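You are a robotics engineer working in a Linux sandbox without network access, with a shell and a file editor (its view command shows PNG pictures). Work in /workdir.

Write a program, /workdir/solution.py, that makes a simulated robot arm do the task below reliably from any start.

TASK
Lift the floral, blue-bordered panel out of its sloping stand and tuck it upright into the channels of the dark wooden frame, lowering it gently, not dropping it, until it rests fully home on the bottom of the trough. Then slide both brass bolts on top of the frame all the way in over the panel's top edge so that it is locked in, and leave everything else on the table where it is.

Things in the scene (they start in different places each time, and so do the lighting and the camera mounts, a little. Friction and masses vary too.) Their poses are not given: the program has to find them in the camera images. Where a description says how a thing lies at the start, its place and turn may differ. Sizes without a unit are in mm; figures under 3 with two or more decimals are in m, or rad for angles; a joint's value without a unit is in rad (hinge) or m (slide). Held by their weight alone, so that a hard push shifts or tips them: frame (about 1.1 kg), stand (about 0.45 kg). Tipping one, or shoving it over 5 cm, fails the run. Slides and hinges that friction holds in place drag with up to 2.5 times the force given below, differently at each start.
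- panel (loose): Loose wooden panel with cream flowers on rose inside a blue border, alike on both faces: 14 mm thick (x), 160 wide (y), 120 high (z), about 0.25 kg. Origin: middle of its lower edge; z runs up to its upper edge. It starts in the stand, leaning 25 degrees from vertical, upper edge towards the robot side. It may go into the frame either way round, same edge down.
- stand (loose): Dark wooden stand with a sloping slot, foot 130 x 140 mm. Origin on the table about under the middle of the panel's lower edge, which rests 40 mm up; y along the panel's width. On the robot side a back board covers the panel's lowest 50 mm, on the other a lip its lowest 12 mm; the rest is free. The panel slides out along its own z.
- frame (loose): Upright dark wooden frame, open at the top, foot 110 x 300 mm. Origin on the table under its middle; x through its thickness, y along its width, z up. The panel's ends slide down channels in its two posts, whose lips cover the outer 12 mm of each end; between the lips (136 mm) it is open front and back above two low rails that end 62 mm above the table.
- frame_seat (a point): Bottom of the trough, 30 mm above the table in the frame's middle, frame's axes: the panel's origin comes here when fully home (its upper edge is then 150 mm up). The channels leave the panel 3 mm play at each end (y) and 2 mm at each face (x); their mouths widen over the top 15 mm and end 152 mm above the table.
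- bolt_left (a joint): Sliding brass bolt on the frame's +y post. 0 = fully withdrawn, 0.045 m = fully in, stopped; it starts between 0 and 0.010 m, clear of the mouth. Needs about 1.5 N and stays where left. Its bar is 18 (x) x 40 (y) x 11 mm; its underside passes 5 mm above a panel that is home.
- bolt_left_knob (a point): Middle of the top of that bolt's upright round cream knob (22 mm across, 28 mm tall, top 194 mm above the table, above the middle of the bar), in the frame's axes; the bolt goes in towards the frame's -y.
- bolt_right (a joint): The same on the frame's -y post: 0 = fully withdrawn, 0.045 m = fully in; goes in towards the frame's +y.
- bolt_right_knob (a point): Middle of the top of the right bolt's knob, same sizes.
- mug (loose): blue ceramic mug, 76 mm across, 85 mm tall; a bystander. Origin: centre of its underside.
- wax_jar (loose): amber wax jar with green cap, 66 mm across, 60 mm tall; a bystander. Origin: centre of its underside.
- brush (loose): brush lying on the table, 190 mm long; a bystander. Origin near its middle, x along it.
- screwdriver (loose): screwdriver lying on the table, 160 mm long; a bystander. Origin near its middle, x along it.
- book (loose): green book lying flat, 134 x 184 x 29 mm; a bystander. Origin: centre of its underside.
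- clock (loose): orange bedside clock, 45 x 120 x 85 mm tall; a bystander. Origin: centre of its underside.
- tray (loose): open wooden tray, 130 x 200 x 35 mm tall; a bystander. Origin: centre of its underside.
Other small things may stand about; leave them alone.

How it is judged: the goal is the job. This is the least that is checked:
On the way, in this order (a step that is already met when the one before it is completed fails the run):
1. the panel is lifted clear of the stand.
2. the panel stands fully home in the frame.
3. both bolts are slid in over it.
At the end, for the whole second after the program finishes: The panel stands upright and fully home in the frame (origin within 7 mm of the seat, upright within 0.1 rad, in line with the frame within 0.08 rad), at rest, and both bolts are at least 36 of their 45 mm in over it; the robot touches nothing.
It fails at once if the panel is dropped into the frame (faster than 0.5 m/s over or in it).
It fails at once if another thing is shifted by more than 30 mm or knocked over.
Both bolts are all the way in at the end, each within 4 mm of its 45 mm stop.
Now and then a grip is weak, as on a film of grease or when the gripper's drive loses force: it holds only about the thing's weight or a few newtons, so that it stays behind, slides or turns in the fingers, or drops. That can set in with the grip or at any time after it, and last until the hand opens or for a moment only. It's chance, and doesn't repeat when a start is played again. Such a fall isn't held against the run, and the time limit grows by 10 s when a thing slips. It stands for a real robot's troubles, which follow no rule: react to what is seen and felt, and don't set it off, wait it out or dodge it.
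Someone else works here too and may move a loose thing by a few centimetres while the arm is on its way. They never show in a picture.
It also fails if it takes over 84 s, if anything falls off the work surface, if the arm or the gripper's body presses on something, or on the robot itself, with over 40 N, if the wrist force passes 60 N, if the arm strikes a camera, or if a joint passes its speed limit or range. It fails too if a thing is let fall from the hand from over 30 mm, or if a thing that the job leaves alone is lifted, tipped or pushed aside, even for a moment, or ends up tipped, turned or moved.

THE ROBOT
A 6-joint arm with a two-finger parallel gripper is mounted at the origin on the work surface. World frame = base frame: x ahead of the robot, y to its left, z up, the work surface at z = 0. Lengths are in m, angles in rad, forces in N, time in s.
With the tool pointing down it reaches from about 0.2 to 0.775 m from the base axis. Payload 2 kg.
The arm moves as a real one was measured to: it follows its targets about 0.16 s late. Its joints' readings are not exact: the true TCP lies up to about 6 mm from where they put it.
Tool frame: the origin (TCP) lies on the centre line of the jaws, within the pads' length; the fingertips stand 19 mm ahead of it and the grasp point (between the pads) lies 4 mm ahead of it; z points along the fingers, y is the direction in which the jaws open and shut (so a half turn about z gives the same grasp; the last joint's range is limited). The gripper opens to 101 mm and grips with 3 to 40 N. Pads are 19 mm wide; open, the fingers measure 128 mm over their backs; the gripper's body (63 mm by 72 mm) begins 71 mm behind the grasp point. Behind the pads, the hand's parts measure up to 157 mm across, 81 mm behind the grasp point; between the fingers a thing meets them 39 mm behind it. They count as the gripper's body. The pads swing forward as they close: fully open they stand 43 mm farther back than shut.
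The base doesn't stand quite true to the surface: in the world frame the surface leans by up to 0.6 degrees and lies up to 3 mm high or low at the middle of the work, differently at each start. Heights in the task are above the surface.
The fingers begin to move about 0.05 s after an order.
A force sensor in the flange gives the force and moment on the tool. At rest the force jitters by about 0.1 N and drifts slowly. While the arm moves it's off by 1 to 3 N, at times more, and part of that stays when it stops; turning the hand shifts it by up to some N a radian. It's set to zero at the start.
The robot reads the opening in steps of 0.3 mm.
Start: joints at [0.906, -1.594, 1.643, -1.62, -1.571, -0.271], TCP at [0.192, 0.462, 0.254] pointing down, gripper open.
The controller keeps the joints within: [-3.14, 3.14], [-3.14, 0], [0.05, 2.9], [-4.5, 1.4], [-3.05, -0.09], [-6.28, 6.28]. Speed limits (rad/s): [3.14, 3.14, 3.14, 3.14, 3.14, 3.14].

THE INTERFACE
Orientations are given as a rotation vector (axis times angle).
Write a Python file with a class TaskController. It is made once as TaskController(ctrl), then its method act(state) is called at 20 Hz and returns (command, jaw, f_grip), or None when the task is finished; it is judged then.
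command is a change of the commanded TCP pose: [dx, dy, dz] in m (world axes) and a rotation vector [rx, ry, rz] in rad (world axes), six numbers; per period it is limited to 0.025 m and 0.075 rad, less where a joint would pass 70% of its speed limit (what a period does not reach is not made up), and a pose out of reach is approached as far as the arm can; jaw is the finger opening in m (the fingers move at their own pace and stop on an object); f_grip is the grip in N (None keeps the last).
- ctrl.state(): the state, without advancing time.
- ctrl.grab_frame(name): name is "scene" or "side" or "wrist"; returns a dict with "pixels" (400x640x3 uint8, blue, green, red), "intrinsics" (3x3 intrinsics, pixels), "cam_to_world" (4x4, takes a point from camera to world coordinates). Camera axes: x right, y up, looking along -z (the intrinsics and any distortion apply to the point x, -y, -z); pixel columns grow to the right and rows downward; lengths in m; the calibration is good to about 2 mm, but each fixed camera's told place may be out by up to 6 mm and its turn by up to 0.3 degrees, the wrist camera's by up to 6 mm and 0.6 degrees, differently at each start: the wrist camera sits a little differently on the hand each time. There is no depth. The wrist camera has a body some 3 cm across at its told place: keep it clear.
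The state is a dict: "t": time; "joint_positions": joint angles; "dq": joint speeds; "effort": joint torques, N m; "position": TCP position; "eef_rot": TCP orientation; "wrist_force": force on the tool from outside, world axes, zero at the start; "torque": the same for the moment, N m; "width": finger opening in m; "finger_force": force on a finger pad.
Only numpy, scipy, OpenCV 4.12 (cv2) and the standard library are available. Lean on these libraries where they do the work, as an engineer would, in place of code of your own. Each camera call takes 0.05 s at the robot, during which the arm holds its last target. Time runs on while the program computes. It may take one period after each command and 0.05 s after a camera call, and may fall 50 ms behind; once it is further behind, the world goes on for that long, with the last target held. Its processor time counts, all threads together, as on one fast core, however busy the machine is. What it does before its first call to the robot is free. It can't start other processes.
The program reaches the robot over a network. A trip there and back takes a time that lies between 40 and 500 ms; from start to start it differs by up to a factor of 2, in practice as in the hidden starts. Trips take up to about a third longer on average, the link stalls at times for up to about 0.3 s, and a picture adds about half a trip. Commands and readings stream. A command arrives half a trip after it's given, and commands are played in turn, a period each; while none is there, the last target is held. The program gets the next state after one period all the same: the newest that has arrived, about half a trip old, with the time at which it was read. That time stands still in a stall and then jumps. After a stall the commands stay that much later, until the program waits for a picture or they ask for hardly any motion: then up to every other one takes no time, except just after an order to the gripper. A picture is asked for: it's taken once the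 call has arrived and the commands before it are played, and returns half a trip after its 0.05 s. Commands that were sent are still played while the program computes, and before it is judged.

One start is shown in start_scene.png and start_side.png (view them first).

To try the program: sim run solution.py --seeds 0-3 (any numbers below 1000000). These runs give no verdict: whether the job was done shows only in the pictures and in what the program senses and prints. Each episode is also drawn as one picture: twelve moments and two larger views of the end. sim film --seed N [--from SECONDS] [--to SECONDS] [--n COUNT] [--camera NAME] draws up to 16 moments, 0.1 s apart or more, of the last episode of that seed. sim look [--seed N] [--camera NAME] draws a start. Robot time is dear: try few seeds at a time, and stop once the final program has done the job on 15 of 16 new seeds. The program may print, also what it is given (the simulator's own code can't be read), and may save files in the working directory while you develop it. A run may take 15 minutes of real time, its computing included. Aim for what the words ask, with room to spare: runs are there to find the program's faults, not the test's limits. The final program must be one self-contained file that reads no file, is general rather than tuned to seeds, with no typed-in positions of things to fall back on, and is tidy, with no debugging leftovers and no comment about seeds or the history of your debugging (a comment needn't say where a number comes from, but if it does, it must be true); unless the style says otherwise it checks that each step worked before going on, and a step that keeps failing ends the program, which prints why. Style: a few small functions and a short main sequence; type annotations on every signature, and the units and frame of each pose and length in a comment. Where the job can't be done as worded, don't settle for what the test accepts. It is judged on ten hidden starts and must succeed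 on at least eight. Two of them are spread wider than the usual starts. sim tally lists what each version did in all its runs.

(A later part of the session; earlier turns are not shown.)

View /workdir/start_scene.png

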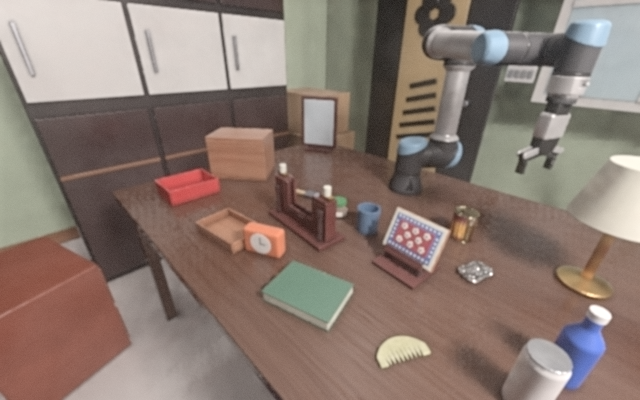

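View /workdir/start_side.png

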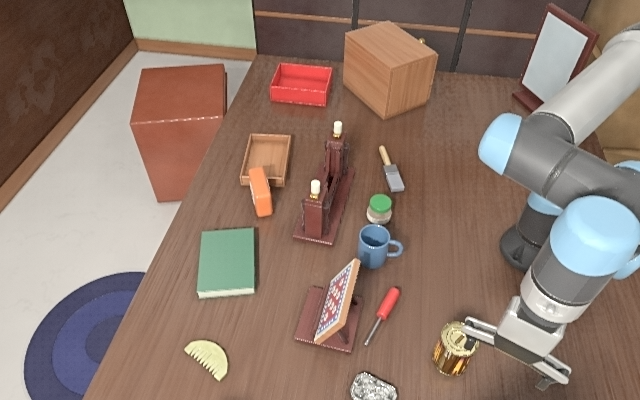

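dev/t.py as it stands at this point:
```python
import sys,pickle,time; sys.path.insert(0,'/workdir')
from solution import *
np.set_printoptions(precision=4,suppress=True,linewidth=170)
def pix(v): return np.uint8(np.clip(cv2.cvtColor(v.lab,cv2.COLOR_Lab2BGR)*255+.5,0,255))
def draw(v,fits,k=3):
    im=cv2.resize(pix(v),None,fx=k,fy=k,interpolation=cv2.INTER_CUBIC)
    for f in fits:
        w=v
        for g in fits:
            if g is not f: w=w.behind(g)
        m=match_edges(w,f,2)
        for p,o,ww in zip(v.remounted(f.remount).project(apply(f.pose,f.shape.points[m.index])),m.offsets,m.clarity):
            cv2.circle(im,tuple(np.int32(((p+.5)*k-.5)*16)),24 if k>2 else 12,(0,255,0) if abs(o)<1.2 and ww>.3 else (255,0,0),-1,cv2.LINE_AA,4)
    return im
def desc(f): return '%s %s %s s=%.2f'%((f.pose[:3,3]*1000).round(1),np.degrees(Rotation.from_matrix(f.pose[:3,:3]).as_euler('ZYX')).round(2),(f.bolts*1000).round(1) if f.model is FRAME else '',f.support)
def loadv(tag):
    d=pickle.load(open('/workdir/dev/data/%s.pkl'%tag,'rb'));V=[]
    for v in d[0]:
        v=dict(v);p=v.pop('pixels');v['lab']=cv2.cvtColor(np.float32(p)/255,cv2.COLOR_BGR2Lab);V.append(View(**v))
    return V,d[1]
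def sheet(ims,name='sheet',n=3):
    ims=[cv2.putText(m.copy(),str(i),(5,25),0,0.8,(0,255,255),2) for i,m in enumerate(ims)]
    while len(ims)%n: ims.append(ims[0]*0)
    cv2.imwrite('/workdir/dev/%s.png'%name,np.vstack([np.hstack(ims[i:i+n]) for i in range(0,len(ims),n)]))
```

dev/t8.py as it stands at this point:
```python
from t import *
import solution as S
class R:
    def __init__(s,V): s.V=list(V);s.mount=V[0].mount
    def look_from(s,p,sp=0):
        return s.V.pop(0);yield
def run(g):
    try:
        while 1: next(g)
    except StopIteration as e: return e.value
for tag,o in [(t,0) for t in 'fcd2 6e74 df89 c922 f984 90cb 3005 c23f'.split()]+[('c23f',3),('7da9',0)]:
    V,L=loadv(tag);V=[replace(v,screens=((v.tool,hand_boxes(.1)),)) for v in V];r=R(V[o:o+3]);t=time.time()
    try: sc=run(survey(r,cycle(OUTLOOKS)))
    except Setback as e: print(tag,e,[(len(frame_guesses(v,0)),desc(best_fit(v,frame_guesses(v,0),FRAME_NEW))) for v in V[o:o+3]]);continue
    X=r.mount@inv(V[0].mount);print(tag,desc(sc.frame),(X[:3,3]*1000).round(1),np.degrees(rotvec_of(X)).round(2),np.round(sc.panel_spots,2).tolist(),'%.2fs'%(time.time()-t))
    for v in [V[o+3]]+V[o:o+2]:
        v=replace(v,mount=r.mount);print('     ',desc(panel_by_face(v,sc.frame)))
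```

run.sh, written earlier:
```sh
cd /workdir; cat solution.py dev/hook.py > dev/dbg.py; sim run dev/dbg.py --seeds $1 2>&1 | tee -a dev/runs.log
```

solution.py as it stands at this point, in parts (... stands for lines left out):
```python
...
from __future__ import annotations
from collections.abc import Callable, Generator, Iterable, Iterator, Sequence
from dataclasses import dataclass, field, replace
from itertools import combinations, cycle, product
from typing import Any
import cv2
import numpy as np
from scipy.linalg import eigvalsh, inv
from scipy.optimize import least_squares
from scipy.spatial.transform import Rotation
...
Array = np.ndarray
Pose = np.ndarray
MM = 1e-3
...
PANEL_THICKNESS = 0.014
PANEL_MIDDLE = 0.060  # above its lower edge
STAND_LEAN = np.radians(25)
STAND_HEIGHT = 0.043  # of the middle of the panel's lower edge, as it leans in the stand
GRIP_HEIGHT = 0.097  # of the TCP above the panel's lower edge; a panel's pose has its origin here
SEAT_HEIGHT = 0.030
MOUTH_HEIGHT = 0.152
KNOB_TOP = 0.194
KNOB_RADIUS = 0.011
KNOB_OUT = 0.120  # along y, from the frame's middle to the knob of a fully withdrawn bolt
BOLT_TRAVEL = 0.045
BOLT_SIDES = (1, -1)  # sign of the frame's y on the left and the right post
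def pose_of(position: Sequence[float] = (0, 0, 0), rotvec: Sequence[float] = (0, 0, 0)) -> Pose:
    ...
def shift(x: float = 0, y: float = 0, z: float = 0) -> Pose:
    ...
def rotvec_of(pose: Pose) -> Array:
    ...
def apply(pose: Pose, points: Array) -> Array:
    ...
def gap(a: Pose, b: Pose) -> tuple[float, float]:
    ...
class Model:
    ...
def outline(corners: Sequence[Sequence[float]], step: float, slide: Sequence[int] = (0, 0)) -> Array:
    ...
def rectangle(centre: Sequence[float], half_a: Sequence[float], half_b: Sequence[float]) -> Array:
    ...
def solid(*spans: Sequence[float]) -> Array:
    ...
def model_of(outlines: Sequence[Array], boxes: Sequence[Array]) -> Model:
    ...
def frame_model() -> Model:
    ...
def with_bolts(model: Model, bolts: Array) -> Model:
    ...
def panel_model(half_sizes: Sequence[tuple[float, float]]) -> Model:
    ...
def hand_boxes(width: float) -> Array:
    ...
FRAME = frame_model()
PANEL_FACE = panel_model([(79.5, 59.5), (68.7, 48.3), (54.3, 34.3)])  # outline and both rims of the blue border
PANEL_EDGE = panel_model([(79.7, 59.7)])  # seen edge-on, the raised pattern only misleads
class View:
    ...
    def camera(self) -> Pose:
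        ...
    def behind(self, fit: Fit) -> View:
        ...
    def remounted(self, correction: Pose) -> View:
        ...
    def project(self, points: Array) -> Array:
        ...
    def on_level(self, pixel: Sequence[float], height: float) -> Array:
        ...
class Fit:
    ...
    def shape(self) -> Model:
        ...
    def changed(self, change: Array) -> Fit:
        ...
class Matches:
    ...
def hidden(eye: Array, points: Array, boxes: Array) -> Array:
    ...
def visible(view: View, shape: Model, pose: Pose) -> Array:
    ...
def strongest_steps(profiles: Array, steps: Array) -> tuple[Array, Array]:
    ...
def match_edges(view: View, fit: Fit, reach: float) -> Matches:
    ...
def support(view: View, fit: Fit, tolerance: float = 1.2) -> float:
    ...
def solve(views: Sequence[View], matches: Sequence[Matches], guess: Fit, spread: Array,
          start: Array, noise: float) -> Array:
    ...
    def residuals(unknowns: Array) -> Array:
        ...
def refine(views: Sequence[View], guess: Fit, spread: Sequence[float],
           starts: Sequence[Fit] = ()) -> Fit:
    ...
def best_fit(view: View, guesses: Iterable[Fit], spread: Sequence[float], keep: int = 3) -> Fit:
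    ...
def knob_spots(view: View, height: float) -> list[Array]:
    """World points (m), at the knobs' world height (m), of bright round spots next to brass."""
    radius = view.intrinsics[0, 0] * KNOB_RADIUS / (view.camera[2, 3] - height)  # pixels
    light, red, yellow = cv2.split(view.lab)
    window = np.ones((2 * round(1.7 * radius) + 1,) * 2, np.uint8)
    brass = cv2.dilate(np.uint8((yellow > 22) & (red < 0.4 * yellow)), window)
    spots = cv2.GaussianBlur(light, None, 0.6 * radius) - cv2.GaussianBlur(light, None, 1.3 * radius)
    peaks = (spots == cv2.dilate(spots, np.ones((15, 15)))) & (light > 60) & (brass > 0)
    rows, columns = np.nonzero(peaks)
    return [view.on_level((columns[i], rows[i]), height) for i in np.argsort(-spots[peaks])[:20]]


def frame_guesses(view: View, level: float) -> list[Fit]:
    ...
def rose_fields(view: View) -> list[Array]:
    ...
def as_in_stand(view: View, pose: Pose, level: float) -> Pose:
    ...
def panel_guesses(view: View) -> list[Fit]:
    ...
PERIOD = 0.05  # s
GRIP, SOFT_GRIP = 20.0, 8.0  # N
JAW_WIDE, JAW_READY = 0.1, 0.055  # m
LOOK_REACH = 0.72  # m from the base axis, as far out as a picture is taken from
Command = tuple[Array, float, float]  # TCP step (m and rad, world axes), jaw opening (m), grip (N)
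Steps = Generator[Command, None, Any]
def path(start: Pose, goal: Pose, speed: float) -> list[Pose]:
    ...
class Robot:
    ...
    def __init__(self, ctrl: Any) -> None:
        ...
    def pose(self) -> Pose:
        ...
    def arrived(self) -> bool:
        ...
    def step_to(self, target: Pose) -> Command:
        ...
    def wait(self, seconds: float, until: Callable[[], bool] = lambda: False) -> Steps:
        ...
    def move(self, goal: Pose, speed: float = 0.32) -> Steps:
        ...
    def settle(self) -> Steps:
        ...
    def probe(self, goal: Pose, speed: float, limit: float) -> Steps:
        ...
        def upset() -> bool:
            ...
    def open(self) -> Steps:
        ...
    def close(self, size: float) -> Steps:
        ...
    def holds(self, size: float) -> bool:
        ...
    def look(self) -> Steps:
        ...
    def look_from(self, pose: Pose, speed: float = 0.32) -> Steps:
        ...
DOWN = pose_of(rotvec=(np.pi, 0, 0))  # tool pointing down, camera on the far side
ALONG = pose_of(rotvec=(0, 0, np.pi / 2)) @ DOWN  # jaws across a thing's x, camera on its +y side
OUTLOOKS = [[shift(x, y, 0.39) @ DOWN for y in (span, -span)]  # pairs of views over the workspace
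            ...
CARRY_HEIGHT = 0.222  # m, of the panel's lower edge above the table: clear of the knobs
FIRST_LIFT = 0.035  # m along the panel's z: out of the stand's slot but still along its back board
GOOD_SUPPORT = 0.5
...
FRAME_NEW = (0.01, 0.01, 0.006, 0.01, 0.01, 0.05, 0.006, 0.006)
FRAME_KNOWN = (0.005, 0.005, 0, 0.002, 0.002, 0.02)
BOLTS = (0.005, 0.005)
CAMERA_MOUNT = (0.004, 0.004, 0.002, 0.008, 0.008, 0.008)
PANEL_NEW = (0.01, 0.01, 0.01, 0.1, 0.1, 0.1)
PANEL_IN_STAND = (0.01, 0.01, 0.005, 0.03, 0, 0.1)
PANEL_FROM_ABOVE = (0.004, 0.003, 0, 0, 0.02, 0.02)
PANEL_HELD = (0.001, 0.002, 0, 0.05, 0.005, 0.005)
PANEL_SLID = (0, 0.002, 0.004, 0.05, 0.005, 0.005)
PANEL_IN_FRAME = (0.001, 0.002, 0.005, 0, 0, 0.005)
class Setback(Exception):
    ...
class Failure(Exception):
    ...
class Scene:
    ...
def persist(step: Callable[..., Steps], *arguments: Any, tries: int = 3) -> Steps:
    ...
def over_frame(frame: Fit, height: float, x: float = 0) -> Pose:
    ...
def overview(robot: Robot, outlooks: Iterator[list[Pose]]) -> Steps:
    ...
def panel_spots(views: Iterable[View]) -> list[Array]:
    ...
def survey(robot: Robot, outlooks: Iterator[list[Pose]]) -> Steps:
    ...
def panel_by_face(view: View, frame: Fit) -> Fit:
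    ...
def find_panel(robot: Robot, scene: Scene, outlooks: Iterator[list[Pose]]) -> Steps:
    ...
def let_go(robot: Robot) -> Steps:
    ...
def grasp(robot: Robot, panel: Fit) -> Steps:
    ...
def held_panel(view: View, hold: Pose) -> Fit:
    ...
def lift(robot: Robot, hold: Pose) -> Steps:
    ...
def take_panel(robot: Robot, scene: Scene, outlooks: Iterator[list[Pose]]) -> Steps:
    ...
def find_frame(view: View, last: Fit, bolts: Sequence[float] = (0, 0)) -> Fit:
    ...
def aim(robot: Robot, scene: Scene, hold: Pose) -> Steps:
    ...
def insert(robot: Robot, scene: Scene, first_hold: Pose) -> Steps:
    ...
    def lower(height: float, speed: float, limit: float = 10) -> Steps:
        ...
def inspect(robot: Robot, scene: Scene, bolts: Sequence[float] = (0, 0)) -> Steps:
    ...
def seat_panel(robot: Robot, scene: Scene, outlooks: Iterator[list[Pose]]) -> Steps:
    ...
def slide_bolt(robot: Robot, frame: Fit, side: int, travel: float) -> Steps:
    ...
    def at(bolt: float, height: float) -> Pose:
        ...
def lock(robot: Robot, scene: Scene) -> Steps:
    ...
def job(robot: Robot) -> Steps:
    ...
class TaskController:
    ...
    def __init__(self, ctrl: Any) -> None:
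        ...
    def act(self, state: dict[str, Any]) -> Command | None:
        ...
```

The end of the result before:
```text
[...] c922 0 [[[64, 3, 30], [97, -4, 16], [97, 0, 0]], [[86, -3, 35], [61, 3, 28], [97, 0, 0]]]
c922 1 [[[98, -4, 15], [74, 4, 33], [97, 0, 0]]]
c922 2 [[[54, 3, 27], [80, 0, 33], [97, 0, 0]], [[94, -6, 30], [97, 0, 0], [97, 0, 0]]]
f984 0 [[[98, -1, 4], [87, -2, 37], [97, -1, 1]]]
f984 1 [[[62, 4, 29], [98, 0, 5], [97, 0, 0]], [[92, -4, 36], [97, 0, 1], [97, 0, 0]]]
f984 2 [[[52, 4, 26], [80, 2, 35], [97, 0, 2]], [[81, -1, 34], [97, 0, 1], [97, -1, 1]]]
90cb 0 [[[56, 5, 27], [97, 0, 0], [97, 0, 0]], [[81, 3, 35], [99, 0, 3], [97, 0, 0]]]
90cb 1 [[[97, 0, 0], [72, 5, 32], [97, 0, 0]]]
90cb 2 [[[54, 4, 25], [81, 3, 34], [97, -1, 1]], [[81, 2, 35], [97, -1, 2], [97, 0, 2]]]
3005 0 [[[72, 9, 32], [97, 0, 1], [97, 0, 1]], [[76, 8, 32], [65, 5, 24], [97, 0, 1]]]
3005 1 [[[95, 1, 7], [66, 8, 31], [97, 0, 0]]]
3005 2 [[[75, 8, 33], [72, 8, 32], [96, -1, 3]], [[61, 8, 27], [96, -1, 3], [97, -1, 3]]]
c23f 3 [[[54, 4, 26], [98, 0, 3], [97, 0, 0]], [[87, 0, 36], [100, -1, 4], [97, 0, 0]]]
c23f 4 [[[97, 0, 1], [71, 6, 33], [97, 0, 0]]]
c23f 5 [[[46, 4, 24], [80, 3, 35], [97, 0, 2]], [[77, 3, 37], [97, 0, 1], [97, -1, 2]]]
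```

```bash
cd /workdir/dev; cat > t10.py <<'E'
from t import *
ims=[]
for tag,i in (('3005',0),('7da9',0)):
    V,L=loadv(tag);v=V[i];im=draw(v,[],2)
    for n,u in enumerate(v.project(np.array(knob_spots(v,.187)))): cv2.circle(im,tuple(np.int32(u*2)),4,(255,0,0),-1);cv2.putText(im,str(n),tuple(np.int32(u*2)+5),0,.6,(255,0,255),2)
    ims.append(im);print([desc(g) for g in frame_guesses(v,0)][:6])
cv2.imwrite('a.png',np.vstack(ims))
E
python3 t10.py
```

View /workdir/dev/a.png

```text
['[354.5 372.8   0. ] [1.84 0.   0.  ] [21.7 29.7] s=0.00', '[354.4 376.8   0. ] [1.84 0.   0.  ] [25.7 25.7] s=0.00', '[354.2 380.8   0. ] [1.84 0.   0.  ] [29.7 21.7] s=0.00']
['[511.4  62.5   0. ] [-20.68   0.     0.  ] [10.3 18.3] s=0.00', '[512.8  66.2   0. ] [-20.68   0.     0.  ] [14.3 14.3] s=0.00', '[514.3  70.    0. ] [-20.68   0.     0.  ] [18.3 10.3] s=0.00', '[528.6  80.2   0. ] [-14.24   0.     0.  ] [32.4 40.4] s=0.00', '[529.6  84.1   0. ] [-14.24   0.     0.  ] [36.4 36.4] s=0.00', '[530.6  88.    0. ] [-14.24   0.     0.  ] [40.4 32.4] s=0.00']
```

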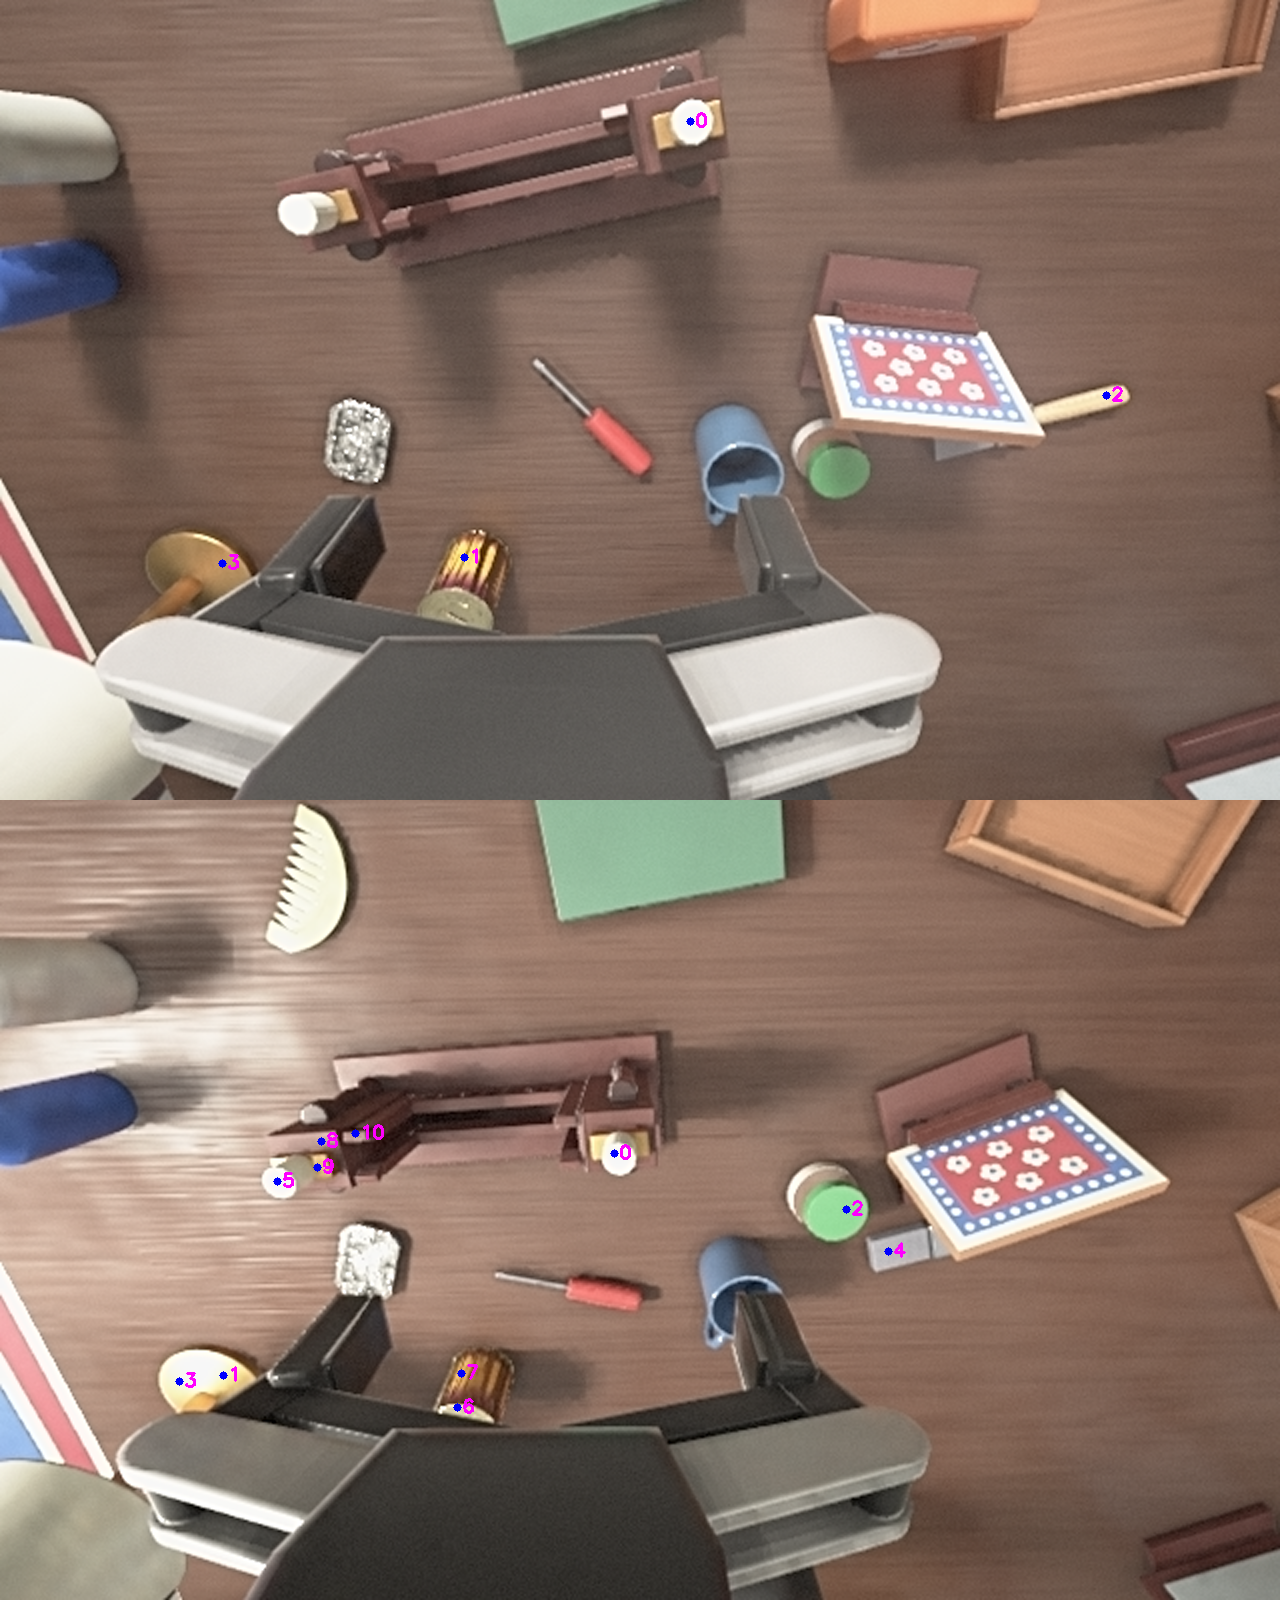

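```bash
cd /workdir; sed -i 's/round(1.7 \* radius)/round(3.5 * radius)/; s/(light > 60) & (brass > 0)/(light > 75) \& (brass > 0)/; s/(yellow > 22) & (red < 0.4/(yellow > 20) \& (red < 0.4/' solution.py; cd dev; OMP_NUM_THREADS=1 python3 t8.py; cd ..;  bash dev/run.sh 3,4,8,10,11,12,13,14
```

```text
fcd2 [570.7 -50.5   0. ] [-10.75  -0.19  -0.03] [ 7.5 10.2] s=0.70 [-1.5 -0.3 -0.5] [-0.11  0.52  1.14] [[0.5, 0.26, 0.09]] 1.43s
      [491.4 259.  130. ] [-15.67 -25.     0.57]  s=0.85
      [490.  259.1 125.6] [-15.05 -25.    -0.03]  s=0.91
      [487.2 267.9 117.9] [-16.44 -24.99   0.95]  s=0.87
6e74 [489.5 -75.4  -2.3] [-12.34  -0.14   0.28] [2.4 7.4] s=0.65 [-4.6 -2.1 -1.7] [0.05 0.17 0.48] [[0.56, 0.28, 0.09]] 1.27s
      [530.4 284.2 128.7] [ -6.9  -24.97   0.88]  s=0.88
      [535.5 285.4 115.9] [ -6.81 -24.98   0.74]  s=0.76
      [537.1 275.  126.6] [ -4.85 -24.98   1.18]  s=0.62
df89 [516.3 215.2   9.8] [9.81 0.03 0.36] [2.2 7.9] s=0.72 [-1.4 -1.5 -0.5] [0.06 0.46 0.95] [[0.55, -0.23, 0.09]] 1.44s
      [ 536.6 -220.1  137. ] [ -9.54 -25.    -0.08]  s=0.84
      [ 536.6 -220.3  135. ] [ -9.44 -25.    -0.16]  s=0.88
      [ 535.6 -220.   133.6] [ -9.19 -25.    -0.29]  s=0.88
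c922 [498.4 215.5   5.9] [-7.06 -0.44  0.66] [4.3 5.2] s=0.84 [-0.7  1.6 -0.3] [0.23 0.58 1.16] [[0.58, -0.06, 0.09]] 1.34s
      [558.8 -51.1 133.1] [ 10.06 -25.     0.06]  s=0.93
      [557.9 -52.6 130.2] [ 10.08 -25.     0.18]  s=0.88
      [557.6 -49.8 129.9] [  9.41 -25.     1.59]  s=0.88
f984 [ 613.4 -221.2    2.1] [ 7.18  0.09 -0.28] [1.8 7.9] s=0.74 [1.2 1.8 0.4] [0.46 0.07 0.57] [[0.53, 0.18, 0.09]] 1.56s
      [517.  177.4 133. ] [ -2.79 -25.     0.29]  s=0.92
      [515.7 176.4 130.2] [ -1.72 -25.    -0.48]  s=0.89
      [516.9 173.9 132.7] [ -1.93 -25.    -0.43]  s=0.91
90cb [635.3 164.2   2.2] [ 6.84  0.21 -0.12] [8.1 9.9] s=0.66 [-1.1 -2.4 -0.7] [ 0.28 -0.27  0.82] [[0.69, -0.1, 0.09]] 1.80s
      [666.3 -88.1 130.5] [  3.6  -24.99  -0.92]  s=0.80
      [666.6 -88.3 131.7] [  3.06 -25.    -0.06]  s=0.86
      [666.5 -87.8 129.5] [  3.12 -25.     0.34]  s=0.92
3005 [637.3 229.9   2. ] [11.18  0.13  0.06] [7.8 2.8] s=0.74 [1.4 4.2 0.3] [-0.    0.24  0.95] [[0.48, -0.08, 0.09]] 0.89s
      [457.1 -86.2 129.8] [ -6.38 -24.99  -0.35]  s=0.93
      [450.2 -98.1  95.6] [ -2.22 -24.65  -4.89]  s=0.66
      [457.7 -85.  125.5] [ -3.28 -37.3   -3.26]  s=0.66
c23f the views of the frame disagree [(18, '[618.8 144.2   0. ] [ 2.8  -0.6  -0.12] [4.7 6.3] s=0.84'), (18, '[556.7 -79.    0.7] [-24.5    2.06  -2.76] [-1.4 -1.7] s=0.36'), (18, '[605.9 162.6   0.5] [ 2.88 -0.72 -1.15] [5.8 6.4] s=0.79')]
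c23f [607.4 166.1   3.8] [ 1.9  -0.95  0.35] [5.9 7.7] s=0.67 [-2.   0.4 -0.3] [0.01 0.53 0.78] [[0.52, -0.18, 0.09]] 0.83s
      [ 505.1 -174.1  130.5] [-26.47 -25.     0.42]  s=0.80
      [0. 0. 0.] [0. 0. 0.]  s=0.00
      [ 504.9 -173.8  128.8] [-26.43 -25.     0.55]  s=0.81
7da9 [542.1 277.1   1.5] [3.15 0.36 0.46] [7.  6.2] s=0.86 [-0.  -0.6 -0.1] [-0.33 -0.01  0.85] [[0.51, -0.17, 0.09]] 1.51s
      [ 484.6 -177.4  124.7] [ 23.53 -31.39  -1.37]  s=0.82
      [ 489.3 -171.4  137.2] [ 18.7  -26.05   2.74]  s=0.79
      [ 484.8 -177.4  125.4] [ 23.87 -31.35  -1.8 ]  s=0.82
seed 3: ran (51.83 s, 2.58 s of it while the program computed)
  peaks (forces smoothed over 0.04 s; joint_speed as a share of its limit): {'wrist_N': 21.21, 'joint_speed': 0.35}; upsets: ['frame was moved 25 mm at 9.2 s']
  printed:
      0.0 tag b967 t0 0.25
      5.4   v1 <genexpr> F [618.7 144.3   0.4] [ 2.8 -0.5 -0.1] [4.8 6.5] s=0.83
      5.4   v1 <genexpr> F [565.  -68.6   6.8] [-25.9   1.7   0.9] [6.1 4.3] s=0.38
      8.2   v2 survey F [618.8 144.2   0.4] [ 2.8 -0.6 -0.1] [4.8 6.5] s=0.83
      8.2   v2 survey F [613.9 147.9   0.8] [ 2.5 -0.4  0.5] [4.8 7.4] s=0.82
      8.2   v2 survey F [619.1 141.1  -0.2] [ 2.8 -0.8 -1. ] [5.4 6.2] s=0.74
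      8.2   v2 survey F [620.7 142.5   1.8] [ 2.  -1.3 -0.3] [5.3 7. ] s=0.73 mount [-2.7 -0.8 -0.4] [-0.44  0.74  0.74]
     10.9   v3 panel_by_face P [ 505.1 -174.3  130.3] [-26.6 -25.    0.8]  s=0.79
     13.3   v4 grasp P [ 505.1 -175.   130.5] [-26.3 -26.    0.7]  s=0.81
     14.7   probe grasp False left 0.0 peak [-1.5  1.3  0.8] ff 0 w 55.0
     16.1   v5 grasp P [-0.  0.  0.] [-0.1 -0.4 -0.6]  s=0.78
     17.5   v6 held_panel P [-0.  -0.2  4.7] [-0.5 -0.4 -0.2]  s=0.83
     17.5   v6 held_panel P [-0.  -0.5  0. ] [-0.2 -0.5 -0.1]  s=0.85
     21.4   v7 held_panel P [-0.  -0.1  3.9] [-0.5 -0.4  0. ]  s=0.86
     21.4   v7 held_panel P [ 0.1 -0.4  0. ] [-0.3 -0.4  0.1]  s=0.84
     21.4   v7 find_frame F [613.7 147.6   1.6] [-0.9 -0.9 -0.2] [5.3 7. ] s=0.27
     21.4   v7 find_frame F [573.5 161.5   1.8] [-12.   0.  -0.] [5.3 7. ] s=0.21
     23.4   v8 held_panel P [-0.   0.2  4.5] [-0.5 -0.5 -0.3]  s=0.80
     23.4   v8 held_panel P [-0.3 -0.4  0. ] [-0.5 -0.5 -0. ]  s=0.83
     23.4   v8 find_frame F [608.8 144.2   1.6] [ 1.8  1.  -0.3] [5.3 7. ] s=0.27
     23.4   v8 find_frame F [609.  164.8   1.8] [ 1.8 -1.1 -0. ] [5.3 7. ] s=0.82
     25.3   v9 held_panel P [-0.  -0.2  4. ] [-0.5 -0.5  0. ]  s=0.82
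     25.3   v9 held_panel P [-0.  -0.3  0. ] [-0.5 -0.4  0.1]  s=0.90
     25.3   v9 find_frame F [607.3 164.4   1.8] [ 1.9 -1.1 -0.1] [5.3 7. ] s=0.71
     26.9   probe insert False left 0.0 peak [ 1.5 -1.3  0. ] ff 20 w 13.4
     28.7   probe insert False left 0.0 peak [-1.   0.1 -0.9] ff 20 w 13.4
     31.0   probe insert False left 0.0 peak [ 1.6 -1.   0.4] ff 20 w 13.4
     32.7   probe insert True left 8.1 peak [-4.5 -1.8 22.3] ff 11 w 13.8
     35.0   v10 find_frame F [607.2 164.3   1.8] [ 2.1 -1.1 -0.1] [5.3 7. ] s=0.78
     35.0   v10 seat_panel P [-1.6  0.4  0.5] [-0.7  0.   0. ]  s=0.83
     37.5   probe slide_bolt False left 0.0 peak [ 1.8 -0.9  0.1] ff 0 w 55.0
     41.0   probe slide_bolt False left 0.0 peak [-4.   3.2  9.6] ff 19 w 21.0
     44.7   probe slide_bolt False left 0.0 peak [-0.9  0.8 -0.3] ff 0 w 55.0
     48.1   probe slide_bolt False left 0.0 peak [-5.4 -3.4 13.2] ff 19 w 21.0
     50.3   v11 find_frame F [606.9 164.8   1.8] [ 2.2 -1.1 -0.1] [45.5 44. ] s=0.75
     50.3 Done: the panel is home and both bolts are in.
seed 4: ran (46.84 s, 2.47 s of it while the program computed)
  peaks (forces smoothed over 0.04 s; joint_speed as a share of its limit): {'wrist_N': 20.85, 'joint_speed': 0.35}
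  printed:
      0.0 tag 7c46 t0 0.2
      5.2   v1 <genexpr> F [572.3 -54.2  -2.2] [-9.5  0.2 -0.9] [ 6.7 11.6] s=0.71
      5.2   v1 <genexpr> F [566.2 -50.3   0.8] [-9.7  0.5  0.1] [ 7.8 10.8] s=0.85
      8.3   v2 survey F [572.3 -54.2  -2.1] [-9.5  0.2 -0.9] [ 6.8 11.6] s=0.71
      8.3   v2 survey F [566.2 -50.3   0.8] [-9.7  0.5  0.1] [ 7.8 10.8] s=0.85
      8.3   v2 survey F [570.3 -51.3  -0.7] [-9.7 -0.2 -0.4] [7.7 9.7] s=0.73
      8.3   v2 survey F [570.5 -50.1  -0.1] [-10.8  -0.1   0.1] [ 7.5 10.2] s=0.70 mount [-1.3 -0.2 -0.4] [-0.06  0.45  1.14]
     11.1   v3 panel_by_face P [491.4 259.1 130. ] [-15.6 -25.    0.5]  s=0.84
     13.4   v4 grasp P [493.2 258.9 130.8] [-15.2 -25.8   0.3]  s=0.59
     14.7   probe grasp False left 0.0 peak [-0.9 -0.8 -1.1] ff 0 w 55.0
     16.0   v5 grasp P [ 0.3 -0.2 -0. ] [-0.4 -0.2 -0.3]  s=0.85
     17.2   v6 held_panel P [ 0.3 -0.1  1.5] [-0.6 -0.2 -0.3]  s=0.86
     17.2   v6 held_panel P [ 0.3 -0.2 -0. ] [-0.5 -0.3 -0.3]  s=0.87
     21.0   v7 held_panel P [ 0.3 -1.   1.5] [-0.7 -0.1  0.5]  s=0.90
     21.0   v7 held_panel P [ 0.4 -1.1 -0. ] [-0.4 -0.1  0.5]  s=0.90
     21.0   v7 find_frame F [569.9 -49.9  -0.1] [-10.7   0.2   0.1] [ 7.5 10.2] s=0.73
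     22.6   probe insert False left 0.0 peak [ 2.3 -0.3 -1.1] ff 18 w 13.4
     24.4   probe insert False left 0.0 peak [-1.1 -0.6  0.2] ff 18 w 13.4
     26.6   probe insert False left 0.0 peak [ 1.6 -0.1  0.5] ff 18 w 13.4
     28.3   probe insert True left 7.6 peak [-4.6  1.1 22.3] ff 11 w 13.8
     30.4   v8 find_frame F [569.4 -49.9  -0.1] [-10.8   0.2   0. ] [ 7.5 10.2] s=0.67
     30.4   v8 seat_panel P [-0.8  0.9  1.1] [-0.1  0.   0. ]  s=0.85
     32.9   probe slide_bolt False left 0.0 peak [-1.3 -0.6 -0.4] ff 0 w 55.0
     36.2   probe slide_bolt False left 0.0 peak [-2.8  2.6 12.5] ff 20 w 21.0
     39.9   probe slide_bolt False left 0.0 peak [-0.1 -0.9  1.6] ff 0 w 55.0
     43.2   probe slide_bolt False left 0.0 peak [-3.9 -2.4 11.8] ff 20 w 21.0
     45.4   v9 find_frame F [568.9 -50.5  -0.1] [-11.    0.2  -0.1] [44.9 45.3] s=0.66
     45.4 Done: the panel is home and both bolts are in.
seed 8: ran (50.98 s, 2.38 s of it while the program computed)
  peaks (forces smoothed over 0.04 s; joint_speed as a share of its limit): {'wrist_N': 20.42, 'joint_speed': 0.41}
  printed:
      0.0 tag be0c t0 0.3083
      5.7   v1 <genexpr> F [487.   93.7  -2.2] [-20.9   1.1   0.1] [15.7 19. ] s=0.32
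      5.7   v1 <genexpr> F [ 612.2 -223.1   -0.1] [ 7.8  0.1 -1. ] [0.6 7.2] s=0.84
      9.2   v2 survey F [ 615.9 -226.     2.6] [ 7.7  0.  -0.8] [0.2 7.2] s=0.73
      9.2   v2 survey F [ 612.2 -223.3   -0.2] [ 7.8  0.2 -1.1] [0.6 7.2] s=0.84
      9.2   v2 survey F [ 614.3 -222.7    3. ] [ 7.7 -0.4 -0.3] [1.8 8.5] s=0.80
      9.2   v2 survey F [ 613.5 -221.3    2.3] [ 7.2  0.1 -0.3] [1.7 8.2] s=0.75 mount [1.  1.8 0.4] [0.44 0.11 0.58]
     12.2   v3 panel_by_face P [517.1 177.4 133.1] [ -2.8 -25.    0.3]  s=0.92
     14.7   v4 grasp P [516.3 177.  132.7] [ -2.4 -25.6   0.2]  s=0.96
     16.1   probe grasp False left 0.0 peak [-1.7  0.1  1.4] ff 0 w 55.0
     17.6   v5 grasp P [ 0.3 -0.1  0. ] [-0.4 -0.1 -0.2]  s=0.89
     19.1   v6 held_panel P [ 0.3 -0.   0.5] [-0.6 -0.2 -0.2]  s=0.90
     19.1   v6 held_panel P [ 0.4 -0.1 -0. ] [-0.5 -0.2 -0.1]  s=0.91
     23.4   v7 held_panel P [ 0.3 -0.1 -0.2] [-0.6 -0.3  0. ]  s=0.95
     23.4   v7 held_panel P [ 0.5 -0.1 -0. ] [-0.5 -0.3  0. ]  s=0.95
     23.4   v7 find_frame F [ 613.3 -221.5    2.3] [ 7.1  0.1 -0.3] [1.7 8.2] s=0.87
     25.0   probe insert False left 0.0 peak [ 0.6 -0.7  1.7] ff 19 w 13.4
     26.8   probe insert False left 0.0 peak [-0.4 -1.1  1.2] ff 19 w 13.4
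     29.1   probe insert False left 0.0 peak [ 1.7 -1.   0.6] ff 19 w 13.4
     30.9   probe insert True left 8.0 peak [-3.5  2.6 18.3] ff 11 w 13.8
     33.3   v8 find_frame F [ 613.1 -221.2    2.3] [ 7.2  0.1 -0.4] [1.7 8.2] s=0.81
     33.3   v8 seat_panel P [-1.2 -0.4  1.4] [-0.5  0.   0. ]  s=0.91
     36.0   probe slide_bolt False left 0.0 peak [-0.7  0.   1.3] ff 0 w 55.0
     39.6   probe slide_bolt False left 0.0 peak [-4.9  2.6 10.6] ff 19 w 21.0
     43.5   probe slide_bolt False left 0.0 peak [-0.2  1.   1.3] ff 0 w 55.0
     47.0   probe slide_bolt False left 0.0 peak [ 1.3 -6.2  7.2] ff 19 w 21.0
     49.5   v9 find_frame F [ 613.1 -222.1    2.3] [ 7.1  0.1 -0.4] [45.1 44.6] s=0.73
     49.5 Done: the panel is home and both bolts are in.
seed 10: ran (32.58 s, 3.21 s of it while the program computed)
  peaks (forces smoothed over 0.04 s; joint_speed as a share of its limit): {'wrist_N': 1.24, 'joint_speed': 0.32}
  printed:
      0.0 tag 8702 t0 0.2083
      5.2   v1 <genexpr> F [540.7 277.8   2.3] [4.  0.3 0.8] [6.9 6.5] s=0.88
      5.2   v1 <genexpr> F [ 511.2 -165.3   -6.7] [9.6 0.2 0.6] [23.3 49.4] s=0.32
      8.6   v2 survey F [540.7 277.9   2.3] [4.  0.3 0.8] [7.  6.5] s=0.88
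      8.6   v2 survey F [534.  284.6  -4.3] [4.1 0.1 0.6] [6.9 5.9] s=0.90
      8.6   v2 survey F [542.1 268.7   0.2] [ 4.2  0.3 -0.1] [7.5 4.9] s=0.84
      8.6   v2 survey F [546.8 273.3  -0.1] [ 3.3 -0.1  0.3] [7.4 5.5] s=0.84 mount [2.2 3.3 0.8] [-0.32  0.37  0.84]
     11.6   v3 panel_by_face P [ 492.5 -180.8  118.2] [ 21.4 -25.    1. ]  s=0.66
     11.6   v3 panel_by_face P [ 489.5 -182.7  126.7] [ 18.5 -30.9   3.8]  s=0.74
     14.3   v4 grasp P [ 491.8 -181.5  128.3] [ 22.4 -26.9   1.9]  s=0.33
     14.9 take_panel: the panel has moved
     17.0   v5 panel_by_face P [ 492.4 -180.5  117.8] [ 21.8 -25.    0.5]  s=0.65
     17.0   v5 panel_by_face P [ 488.  -182.8  123.3] [ 20.5 -31.4   2. ]  s=0.74
     19.6   v6 grasp P [ 489.3 -185.6  123.4] [ 22.5 -32.8   0.9]  s=0.30
     20.3 take_panel: the panel has moved
     22.4   v7 panel_by_face P [ 492.5 -180.5  117.8] [ 21.7 -25.    0.6]  s=0.64
     22.4   v7 panel_by_face P [ 488.2 -182.8  123.7] [ 20.3 -31.3   2.1]  s=0.75
     25.1   v8 grasp P [ 493.4 -181.8  126.9] [ 22.3 -28.7   1.1]  s=0.38
     25.7 take_panel: the panel has moved
     27.8   v9 panel_by_face P [ 492.4 -180.6  117.6] [ 21.7 -25.    0.6]  s=0.62
     27.8   v9 panel_by_face P [ 489.2 -182.7  125.7] [ 18.5 -31.4   3.9]  s=0.73
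     30.5   v10 grasp P [ 492.3 -181.4  127.8] [ 22.3 -27.7   2. ]  s=0.29
     31.1 take_panel: the panel has moved
     31.1 Stopped: take_panel failed 4 times.
seed 11: ran (47.91 s, 1.93 s of it while the program computed)
  peaks (forces smoothed over 0.04 s; joint_speed as a share of its limit): {'wrist_N': 19.72, 'joint_speed': 0.33}
  printed:
      0.0 tag 869d t0 0.225
      5.3   v1 <genexpr> F [614.  148.2  -3.9] [-7.8 -0.3 -0.8] [2.3 0.5] s=0.77
      5.3   v1 <genexpr> F [557.7 -61.9 -12. ] [-19.8  -0.6   0.6] [14. 22.] s=0.43
      8.1   v2 survey F [614.  148.1  -4. ] [-7.8 -0.4 -0.8] [2.3 0.4] s=0.77
      8.1   v2 survey F [608.8 149.5  -7.7] [-8.  -0.2 -0.8] [2.3 0.2] s=0.82
      8.1   v2 survey F [624.7 144.9  -5.2] [-7.8 -1.3 -1.2] [2.6 0.5] s=0.78
      8.1   v2 survey F [621.4 152.2  -5.6] [-8.6 -1.  -0.5] [2.5 0.4] s=0.77 mount [ 3.1 -2.6  1.2] [0.27 0.68 0.8 ]
     10.8   v3 panel_by_face P [ 518.3 -129.7  123.6] [ -3.8 -25.   -0.8]  s=0.77
     13.1   v4 grasp P [ 520.8 -130.7  124.8] [ -3.8 -26.6  -0.8]  s=0.56
     14.5   probe grasp False left 0.0 peak [-0.8 -1.5 -0.7] ff 0 w 55.0
     15.8   v5 grasp P [-0.2 -1.9 -0. ] [-0.  -0.6 -0.4]  s=0.83
     17.1   v6 held_panel P [-0.2 -1.2  3.1] [-0.6 -0.5  1. ]  s=0.90
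     17.1   v6 held_panel P [-0.4 -1.5 -0. ] [-0.5 -0.6  1.2]  s=0.90
     20.8   v7 held_panel P [-0.2 -1.1  4.3] [-0.7 -0.4  1. ]  s=0.85
     20.8   v7 held_panel P [-0.3 -0.9 -0. ] [-0.7 -0.4  0.7]  s=0.94
     20.8   v7 find_frame F [619.4 153.5  -5.6] [-10.1  -1.2  -0.1] [2.5 0.4] s=0.51
     22.5   probe insert False left 0.0 peak [ 0.2  1.7 -0.3] ff 19 w 13.4
     24.3   probe insert False left 0.0 peak [1.  0.5 3.7] ff 19 w 13.4
     26.5   probe insert False left 0.0 peak [-0.9 -1.5 -1.1] ff 19 w 13.4
     28.3   probe insert True left 7.3 peak [-4.8 -1.  21.6] ff 11 w 13.8
     30.5   v8 find_frame F [619.4 153.4  -5.6] [-9.  -0.9 -0.1] [2.5 0.4] s=0.83
     30.5   v8 seat_panel P [-0.7  0.8  2. ] [-1.  0.  0.]  s=0.87
     33.2   probe slide_bolt False left 0.0 peak [ 0.2 -1.5  0.8] ff 0 w 55.0
     36.7   probe slide_bolt False left 0.0 peak [-1.1  4.   9.3] ff 19 w 21.0
     40.5   probe slide_bolt False left 0.0 peak [-1.  -1.1 -0.1] ff 0 w 55.0
     44.1   probe slide_bolt False left 0.0 peak [-5.1 -2.1 11.4] ff 20 w 21.0
     46.4   v9 find_frame F [619.4 153.6  -5.6] [-8.8 -0.8 -0.2] [45.2 43.9] s=0.85
     46.4 Done: the panel is home and both bolts are in.
seed 12: ran (46.94 s, 1.8 s of it while the program computed)
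  peaks (forces smoothed over 0.04 s; joint_speed as a share of its limit): {'wrist_N': 23.01, 'joint_speed': 0.35}
  printed:
      0.0 tag 77e2 t0 0.1833
      5.1   v1 <genexpr> F [519.1 286.4   4.3] [-7.7 -0.7 -0. ] [2.1 3.5] s=0.80
      5.1   v1 <genexpr> F [437.  154.9  -2.7] [-65.5   0.2  -0.2] [57.8 49.3] s=0.30
      8.1   v2 survey F [519.2 286.3   4.3] [-7.7 -0.7 -0. ] [2.1 3.5] s=0.81
      8.1   v2 survey F [516.4 286.    5.8] [-7.5 -0.7 -0. ] [2.1 3.7] s=0.90
      8.1   v2 survey F [518.1 288.4   6. ] [-7.7 -0.7  0. ] [2.6 4.6] s=0.75
      8.1   v2 survey F [518.6 285.8   5.9] [-8.1 -0.8 -0. ] [2.5 4. ] s=0.74 mount [-2.6  0.5 -0.8] [-0.05  0.1   0.52]
     10.8   v3 panel_by_face P [549.4 -28.8 134.8] [ -9.8 -25.   -0.7]  s=0.92
     13.2   v4 grasp P [550.3 -28.1 135.2] [ -9.6 -26.3  -0.8]  s=0.84
     14.6   probe grasp False left 0.0 peak [-1.2 -1.4  0.4] ff 0 w 55.0
     15.8   v5 grasp P [0.3 0.3 0. ] [-0.2 -0.3  0.6]  s=0.85
     17.1   v6 held_panel P [0.3 0.3 0. ] [-0.3 -0.3  0.6]  s=0.84
     17.1   v6 held_panel P [ 0.3  0.3 -0. ] [-0.3 -0.3  0.6]  s=0.88
     20.8   v7 held_panel P [ 0.3  0.4 -0.5] [-0.4 -0.2  0.5]  s=0.90
     20.8   v7 held_panel P [ 0.5  0.4 -0. ] [-0.3 -0.2  0.5]  s=0.90
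     20.8   v7 find_frame F [518.6 285.8   5.9] [-8.2 -0.8 -0. ] [2.5 4. ] s=0.81
     22.4   probe insert False left 0.0 peak [0.8 0.4 2.4] ff 18 w 13.4
     24.1   probe insert False left 0.0 peak [ 1.7 -0.2 -1. ] ff 18 w 13.4
     26.3   probe insert False left 0.0 peak [-0.6  0.7  2. ] ff 18 w 13.4
     28.2   probe insert True left 5.2 peak [-6.4 -3.6 23.2] ff 11 w 13.8
     30.4   v8 find_frame F [518.1 285.9   5.8] [-8.2 -0.7 -0. ] [2.5 4. ] s=0.76
     30.4   v8 seat_panel P [-1.3  0.2  2.9] [-0.1  0.  -0. ]  s=0.94
     32.9   probe slide_bolt False left 0.0 peak [ 0.6  0.9 -1.4] ff 0 w 55.0
     36.4   probe slide_bolt False left 0.0 peak [1.4 8.7 6.4] ff 19 w 21.0
     39.8   probe slide_bolt False left 0.0 peak [-0.2 -1.5  1. ] ff 0 w 55.0
     43.3   probe slide_bolt False left 0.0 peak [-5.8 -5.9 14.1] ff 19 w 21.0
     45.5   v9 find_frame F [517.9 286.1   5.8] [-8.2 -0.7 -0. ] [44.8 44.9] s=0.69
     45.5 Done: the panel is home and both bolts are in.
seed 13: ran (49.66 s, 3.35 s of it while the program computed)
  peaks (forces smoothed over 0.04 s; joint_speed as a share of its limit): {'wrist_N': 3.34, 'joint_speed': 0.4}; upsets: ['frame was moved 32 mm at 22.4 s']
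  printed:
      0.0 tag 058b t0 0.1917
      5.1   v1 <genexpr> F [553.8 170.8   4.5] [-5.5 -0.1  0. ] [3.8 8.6] s=0.84
      5.1   v1 <genexpr> F [550.  -61.1   6.5] [6.7 1.2 0.2] [1.5 1. ] s=0.41
      8.5   v2 survey F [553.8 170.8   4.5] [-5.5 -0.1  0. ] [3.8 8.6] s=0.84
      8.5   v2 survey F [549.4 171.5   0.5] [-5.5 -0.1 -0.1] [3.8 8.3] s=0.81
      8.5   v2 survey F [557.6 178.    3.3] [-5.3 -0.4  0.2] [4.1 7.5] s=0.76
      8.5   v2 survey F [552.  176.9   4.6] [-6.1 -0.   0.2] [4.1 8. ] s=0.76 mount [-1.5 -3.4 -0.7] [ 0.41 -0.04  0.69]
     11.2   v3 panel_by_face P [ 519.8 -119.2  131.5] [-31.  -25.   -0.5]  s=0.80
     13.5   v4 grasp P [ 521.1 -118.9  131.9] [-31.  -25.9  -0.5]  s=0.75
     14.9   probe grasp False left 0.0 peak [-1.4  1.  -1.5] ff 0 w 55.0
     16.1   v5 grasp P [ 0.2 -0.4 -0. ] [-0.4 -0.3  0.6]  s=0.88
     17.4   v6 held_panel P [ 0.2 -0.1  3.1] [-0.6 -0.3  0.5]  s=0.90
     17.4   v6 held_panel P [ 0.  -0.4 -0. ] [-0.6 -0.4  0.6]  s=0.91
     21.1   v7 held_panel P [ 0.2 -0.1  3.3] [-0.8 -0.3  0.5]  s=0.91
     21.1   v7 held_panel P [ 0.2 -0.3  0. ] [-0.6 -0.4  0.6]  s=0.93
     21.1   v7 find_frame F [546.2 178.1   4.6] [-8.9  0.1  0.2] [4.1 8. ] s=0.54
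     22.9   probe insert False left 0.0 peak [0.8 0.9 1.9] ff 19 w 13.4
     24.7   probe insert False left 0.0 peak [-1.7 -0.9 -0.5] ff 19 w 13.4
     26.9   probe insert False left 0.0 peak [0.2 0.5 1.4] ff 19 w 13.4
     29.2   probe insert False left 0.0 peak [-1.  -0.9  0.1] ff 9 w 13.8
     31.4   v8 find_frame F [545.2 172.7   4.6] [-9.4 -0.4 -0.2] [4.1 8. ] s=0.06
     31.4   v8 find_frame F [578.8 159.1   4.6] [-6.1 -0.   0.1] [4.1 8. ] s=0.78
     31.4   v8 seat_panel P [4.1 8.7 7.9] [-1.  0.  0.]  s=0.67
     31.4 seat_panel: the panel is not home
     36.0 find_panel: the panel is not where it was expected
     43.6   v13 panel_by_face P [0. 0. 0.] [0. 0. 0.]  s=0.00
     43.6   v13 panel_by_face P [0. 0. 0.] [0. 0. 0.]  s=0.00
     43.6 find_panel: the panel is not where it was expected
     48.2 find_panel: the panel is not where it was expected
     48.2 Stopped: find_panel failed 3 times.
seed 14: ran (60.92 s, 2.29 s of it while the program computed)
  peaks (forces smoothed over 0.04 s; joint_speed as a share of its limit): {'wrist_N': 21.08, 'joint_speed': 0.3}
  printed:
      0.0 tag 74c4 t0 0.2833
      5.5   v1 <genexpr> F [588.8 228.8   1.2] [ 9.6 -0.6 -0.1] [6.8 3.3] s=0.76
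      5.5   v1 <genexpr> F [ 439.2 -148.7  -21.2] [15.9  1.7  0.3] [29.2 37.9] s=0.37
      8.5   v2 survey F [588.8 228.7   1.1] [ 9.6 -0.6 -0.2] [6.9 3.2] s=0.76
      8.5   v2 survey F [584.9 228.2   1.8] [ 9.6 -0.5 -0.5] [6.8 3.3] s=0.86
      8.5   v2 survey F [592.2 226.7   1.8] [ 9.7 -0.3 -0.5] [7.2 3.4] s=0.63
      8.5   v2 survey F [591.4 228.4   0.9] [ 9.  -0.5 -0.5] [7.1 3.2] s=0.64 mount [ 2.2 -1.1  0.7] [-0.11 -0.04  0.66]
     11.6   v3 panel_by_face P [ 451.5 -168.4  130. ] [ 10.6 -25.   -0.6]  s=0.85
     14.0   v4 grasp P [ 452.3 -168.1  130.3] [ 10.9 -26.1  -0.7]  s=0.71
     15.4   probe grasp False left 0.0 peak [-1.5 -1.1  0.7] ff 0 w 55.0
     16.9   v5 grasp P [ 0.7 -0.3  0. ] [-0.3 -0.5 -0.1]  s=0.87
     18.4   v6 held_panel P [  0.7   0.4 -32.4] [-0.2 -0.4 -0.3]  s=0.82
     19.0   probe lift False left 0.0 peak [-2.6  0.2  3.9] ff 19 w 12.7
     20.1 take_panel: the panel slipped in the fingers
     22.2   v7 panel_by_face P [ 451.7 -168.2  130.6] [ 10.3 -25.   -0.6]  s=0.86
     24.6   v8 grasp P [ 452.1 -167.7  130.8] [ 10.7 -26.4  -0.8]  s=0.80
     26.1   probe grasp False left 0.0 peak [1.  0.9 0.4] ff 0 w 55.0
     27.6   v9 grasp P [ 0.7  1.1 -0. ] [-0.1 -0.4 -1. ]  s=0.78
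     29.0   v10 held_panel P [0.7 1.1 0.4] [-0.2 -0.4 -0.9]  s=0.85
     29.0   v10 held_panel P [0.7 1.  0. ] [-0.1 -0.4 -0.9]  s=0.85
     33.3   v11 held_panel P [0.7 1.1 1.5] [-0.5 -0.4 -0.9]  s=0.73
     33.3   v11 held_panel P [0.8 1.  0. ] [-0.2 -0.4 -0.9]  s=0.72
     33.3   v11 find_frame F [589.7 228.5   0.9] [ 8.  -0.5 -0.4] [7.1 3.2] s=0.58
     35.1   probe insert False left 0.0 peak [-0.2  0.5  2.7] ff 18 w 13.4
     36.9   probe insert False left 0.0 peak [1.4 2.5 5. ] ff 19 w 13.4
     39.2   probe insert False left 0.0 peak [ 0.7 -1.7 -1. ] ff 19 w 13.4
     41.1   probe insert True left 7.0 peak [-6.   0.3 22.3] ff 11 w 13.8
     43.5   v12 find_frame F [588.7 228.2   0.8] [ 8.2 -0.3 -0.4] [7.1 3.2] s=0.62
     43.5   v12 seat_panel P [-1.5 -1.6  2.1] [-0.2  0.  -0. ]  s=0.86
     46.1   probe slide_bolt False left 0.0 peak [0.3 0.4 1.2] ff 0 w 55.0
     49.6   probe slide_bolt False left 0.0 peak [-3.7  1.6  9.7] ff 19 w 21.0
     53.4   probe slide_bolt False left 0.0 peak [ 0.8 -0.5 -0.7] ff 0 w 55.0
     56.9   probe slide_bolt False left 0.0 peak [-4.3 -2.7 12.3] ff 19 w 21.0
     59.4   v13 find_frame F [588.8 228.3   0.8] [ 8.2 -0.3 -0.4] [44.8 44.5] s=0.61
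     59.4 Done: the panel is home and both bolts are in.
seed 3 drawn, picture: /workdir/pics/film_23_3.png
seed 4 drawn, picture: /workdir/pics/film_23_4.png
seed 8 drawn, picture: /workdir/pics/film_23_8.png
seed 10 drawn, picture: /workdir/pics/film_23_10.png
seed 11 drawn, picture: /workdir/pics/film_23_11.png
seed 12 drawn, picture: /workdir/pics/film_23_12.png
seed 13 drawn, picture: /workdir/pics/film_23_13.png
seed 14 drawn, picture: /workdir/pics/film_23_14.png
8 run
```

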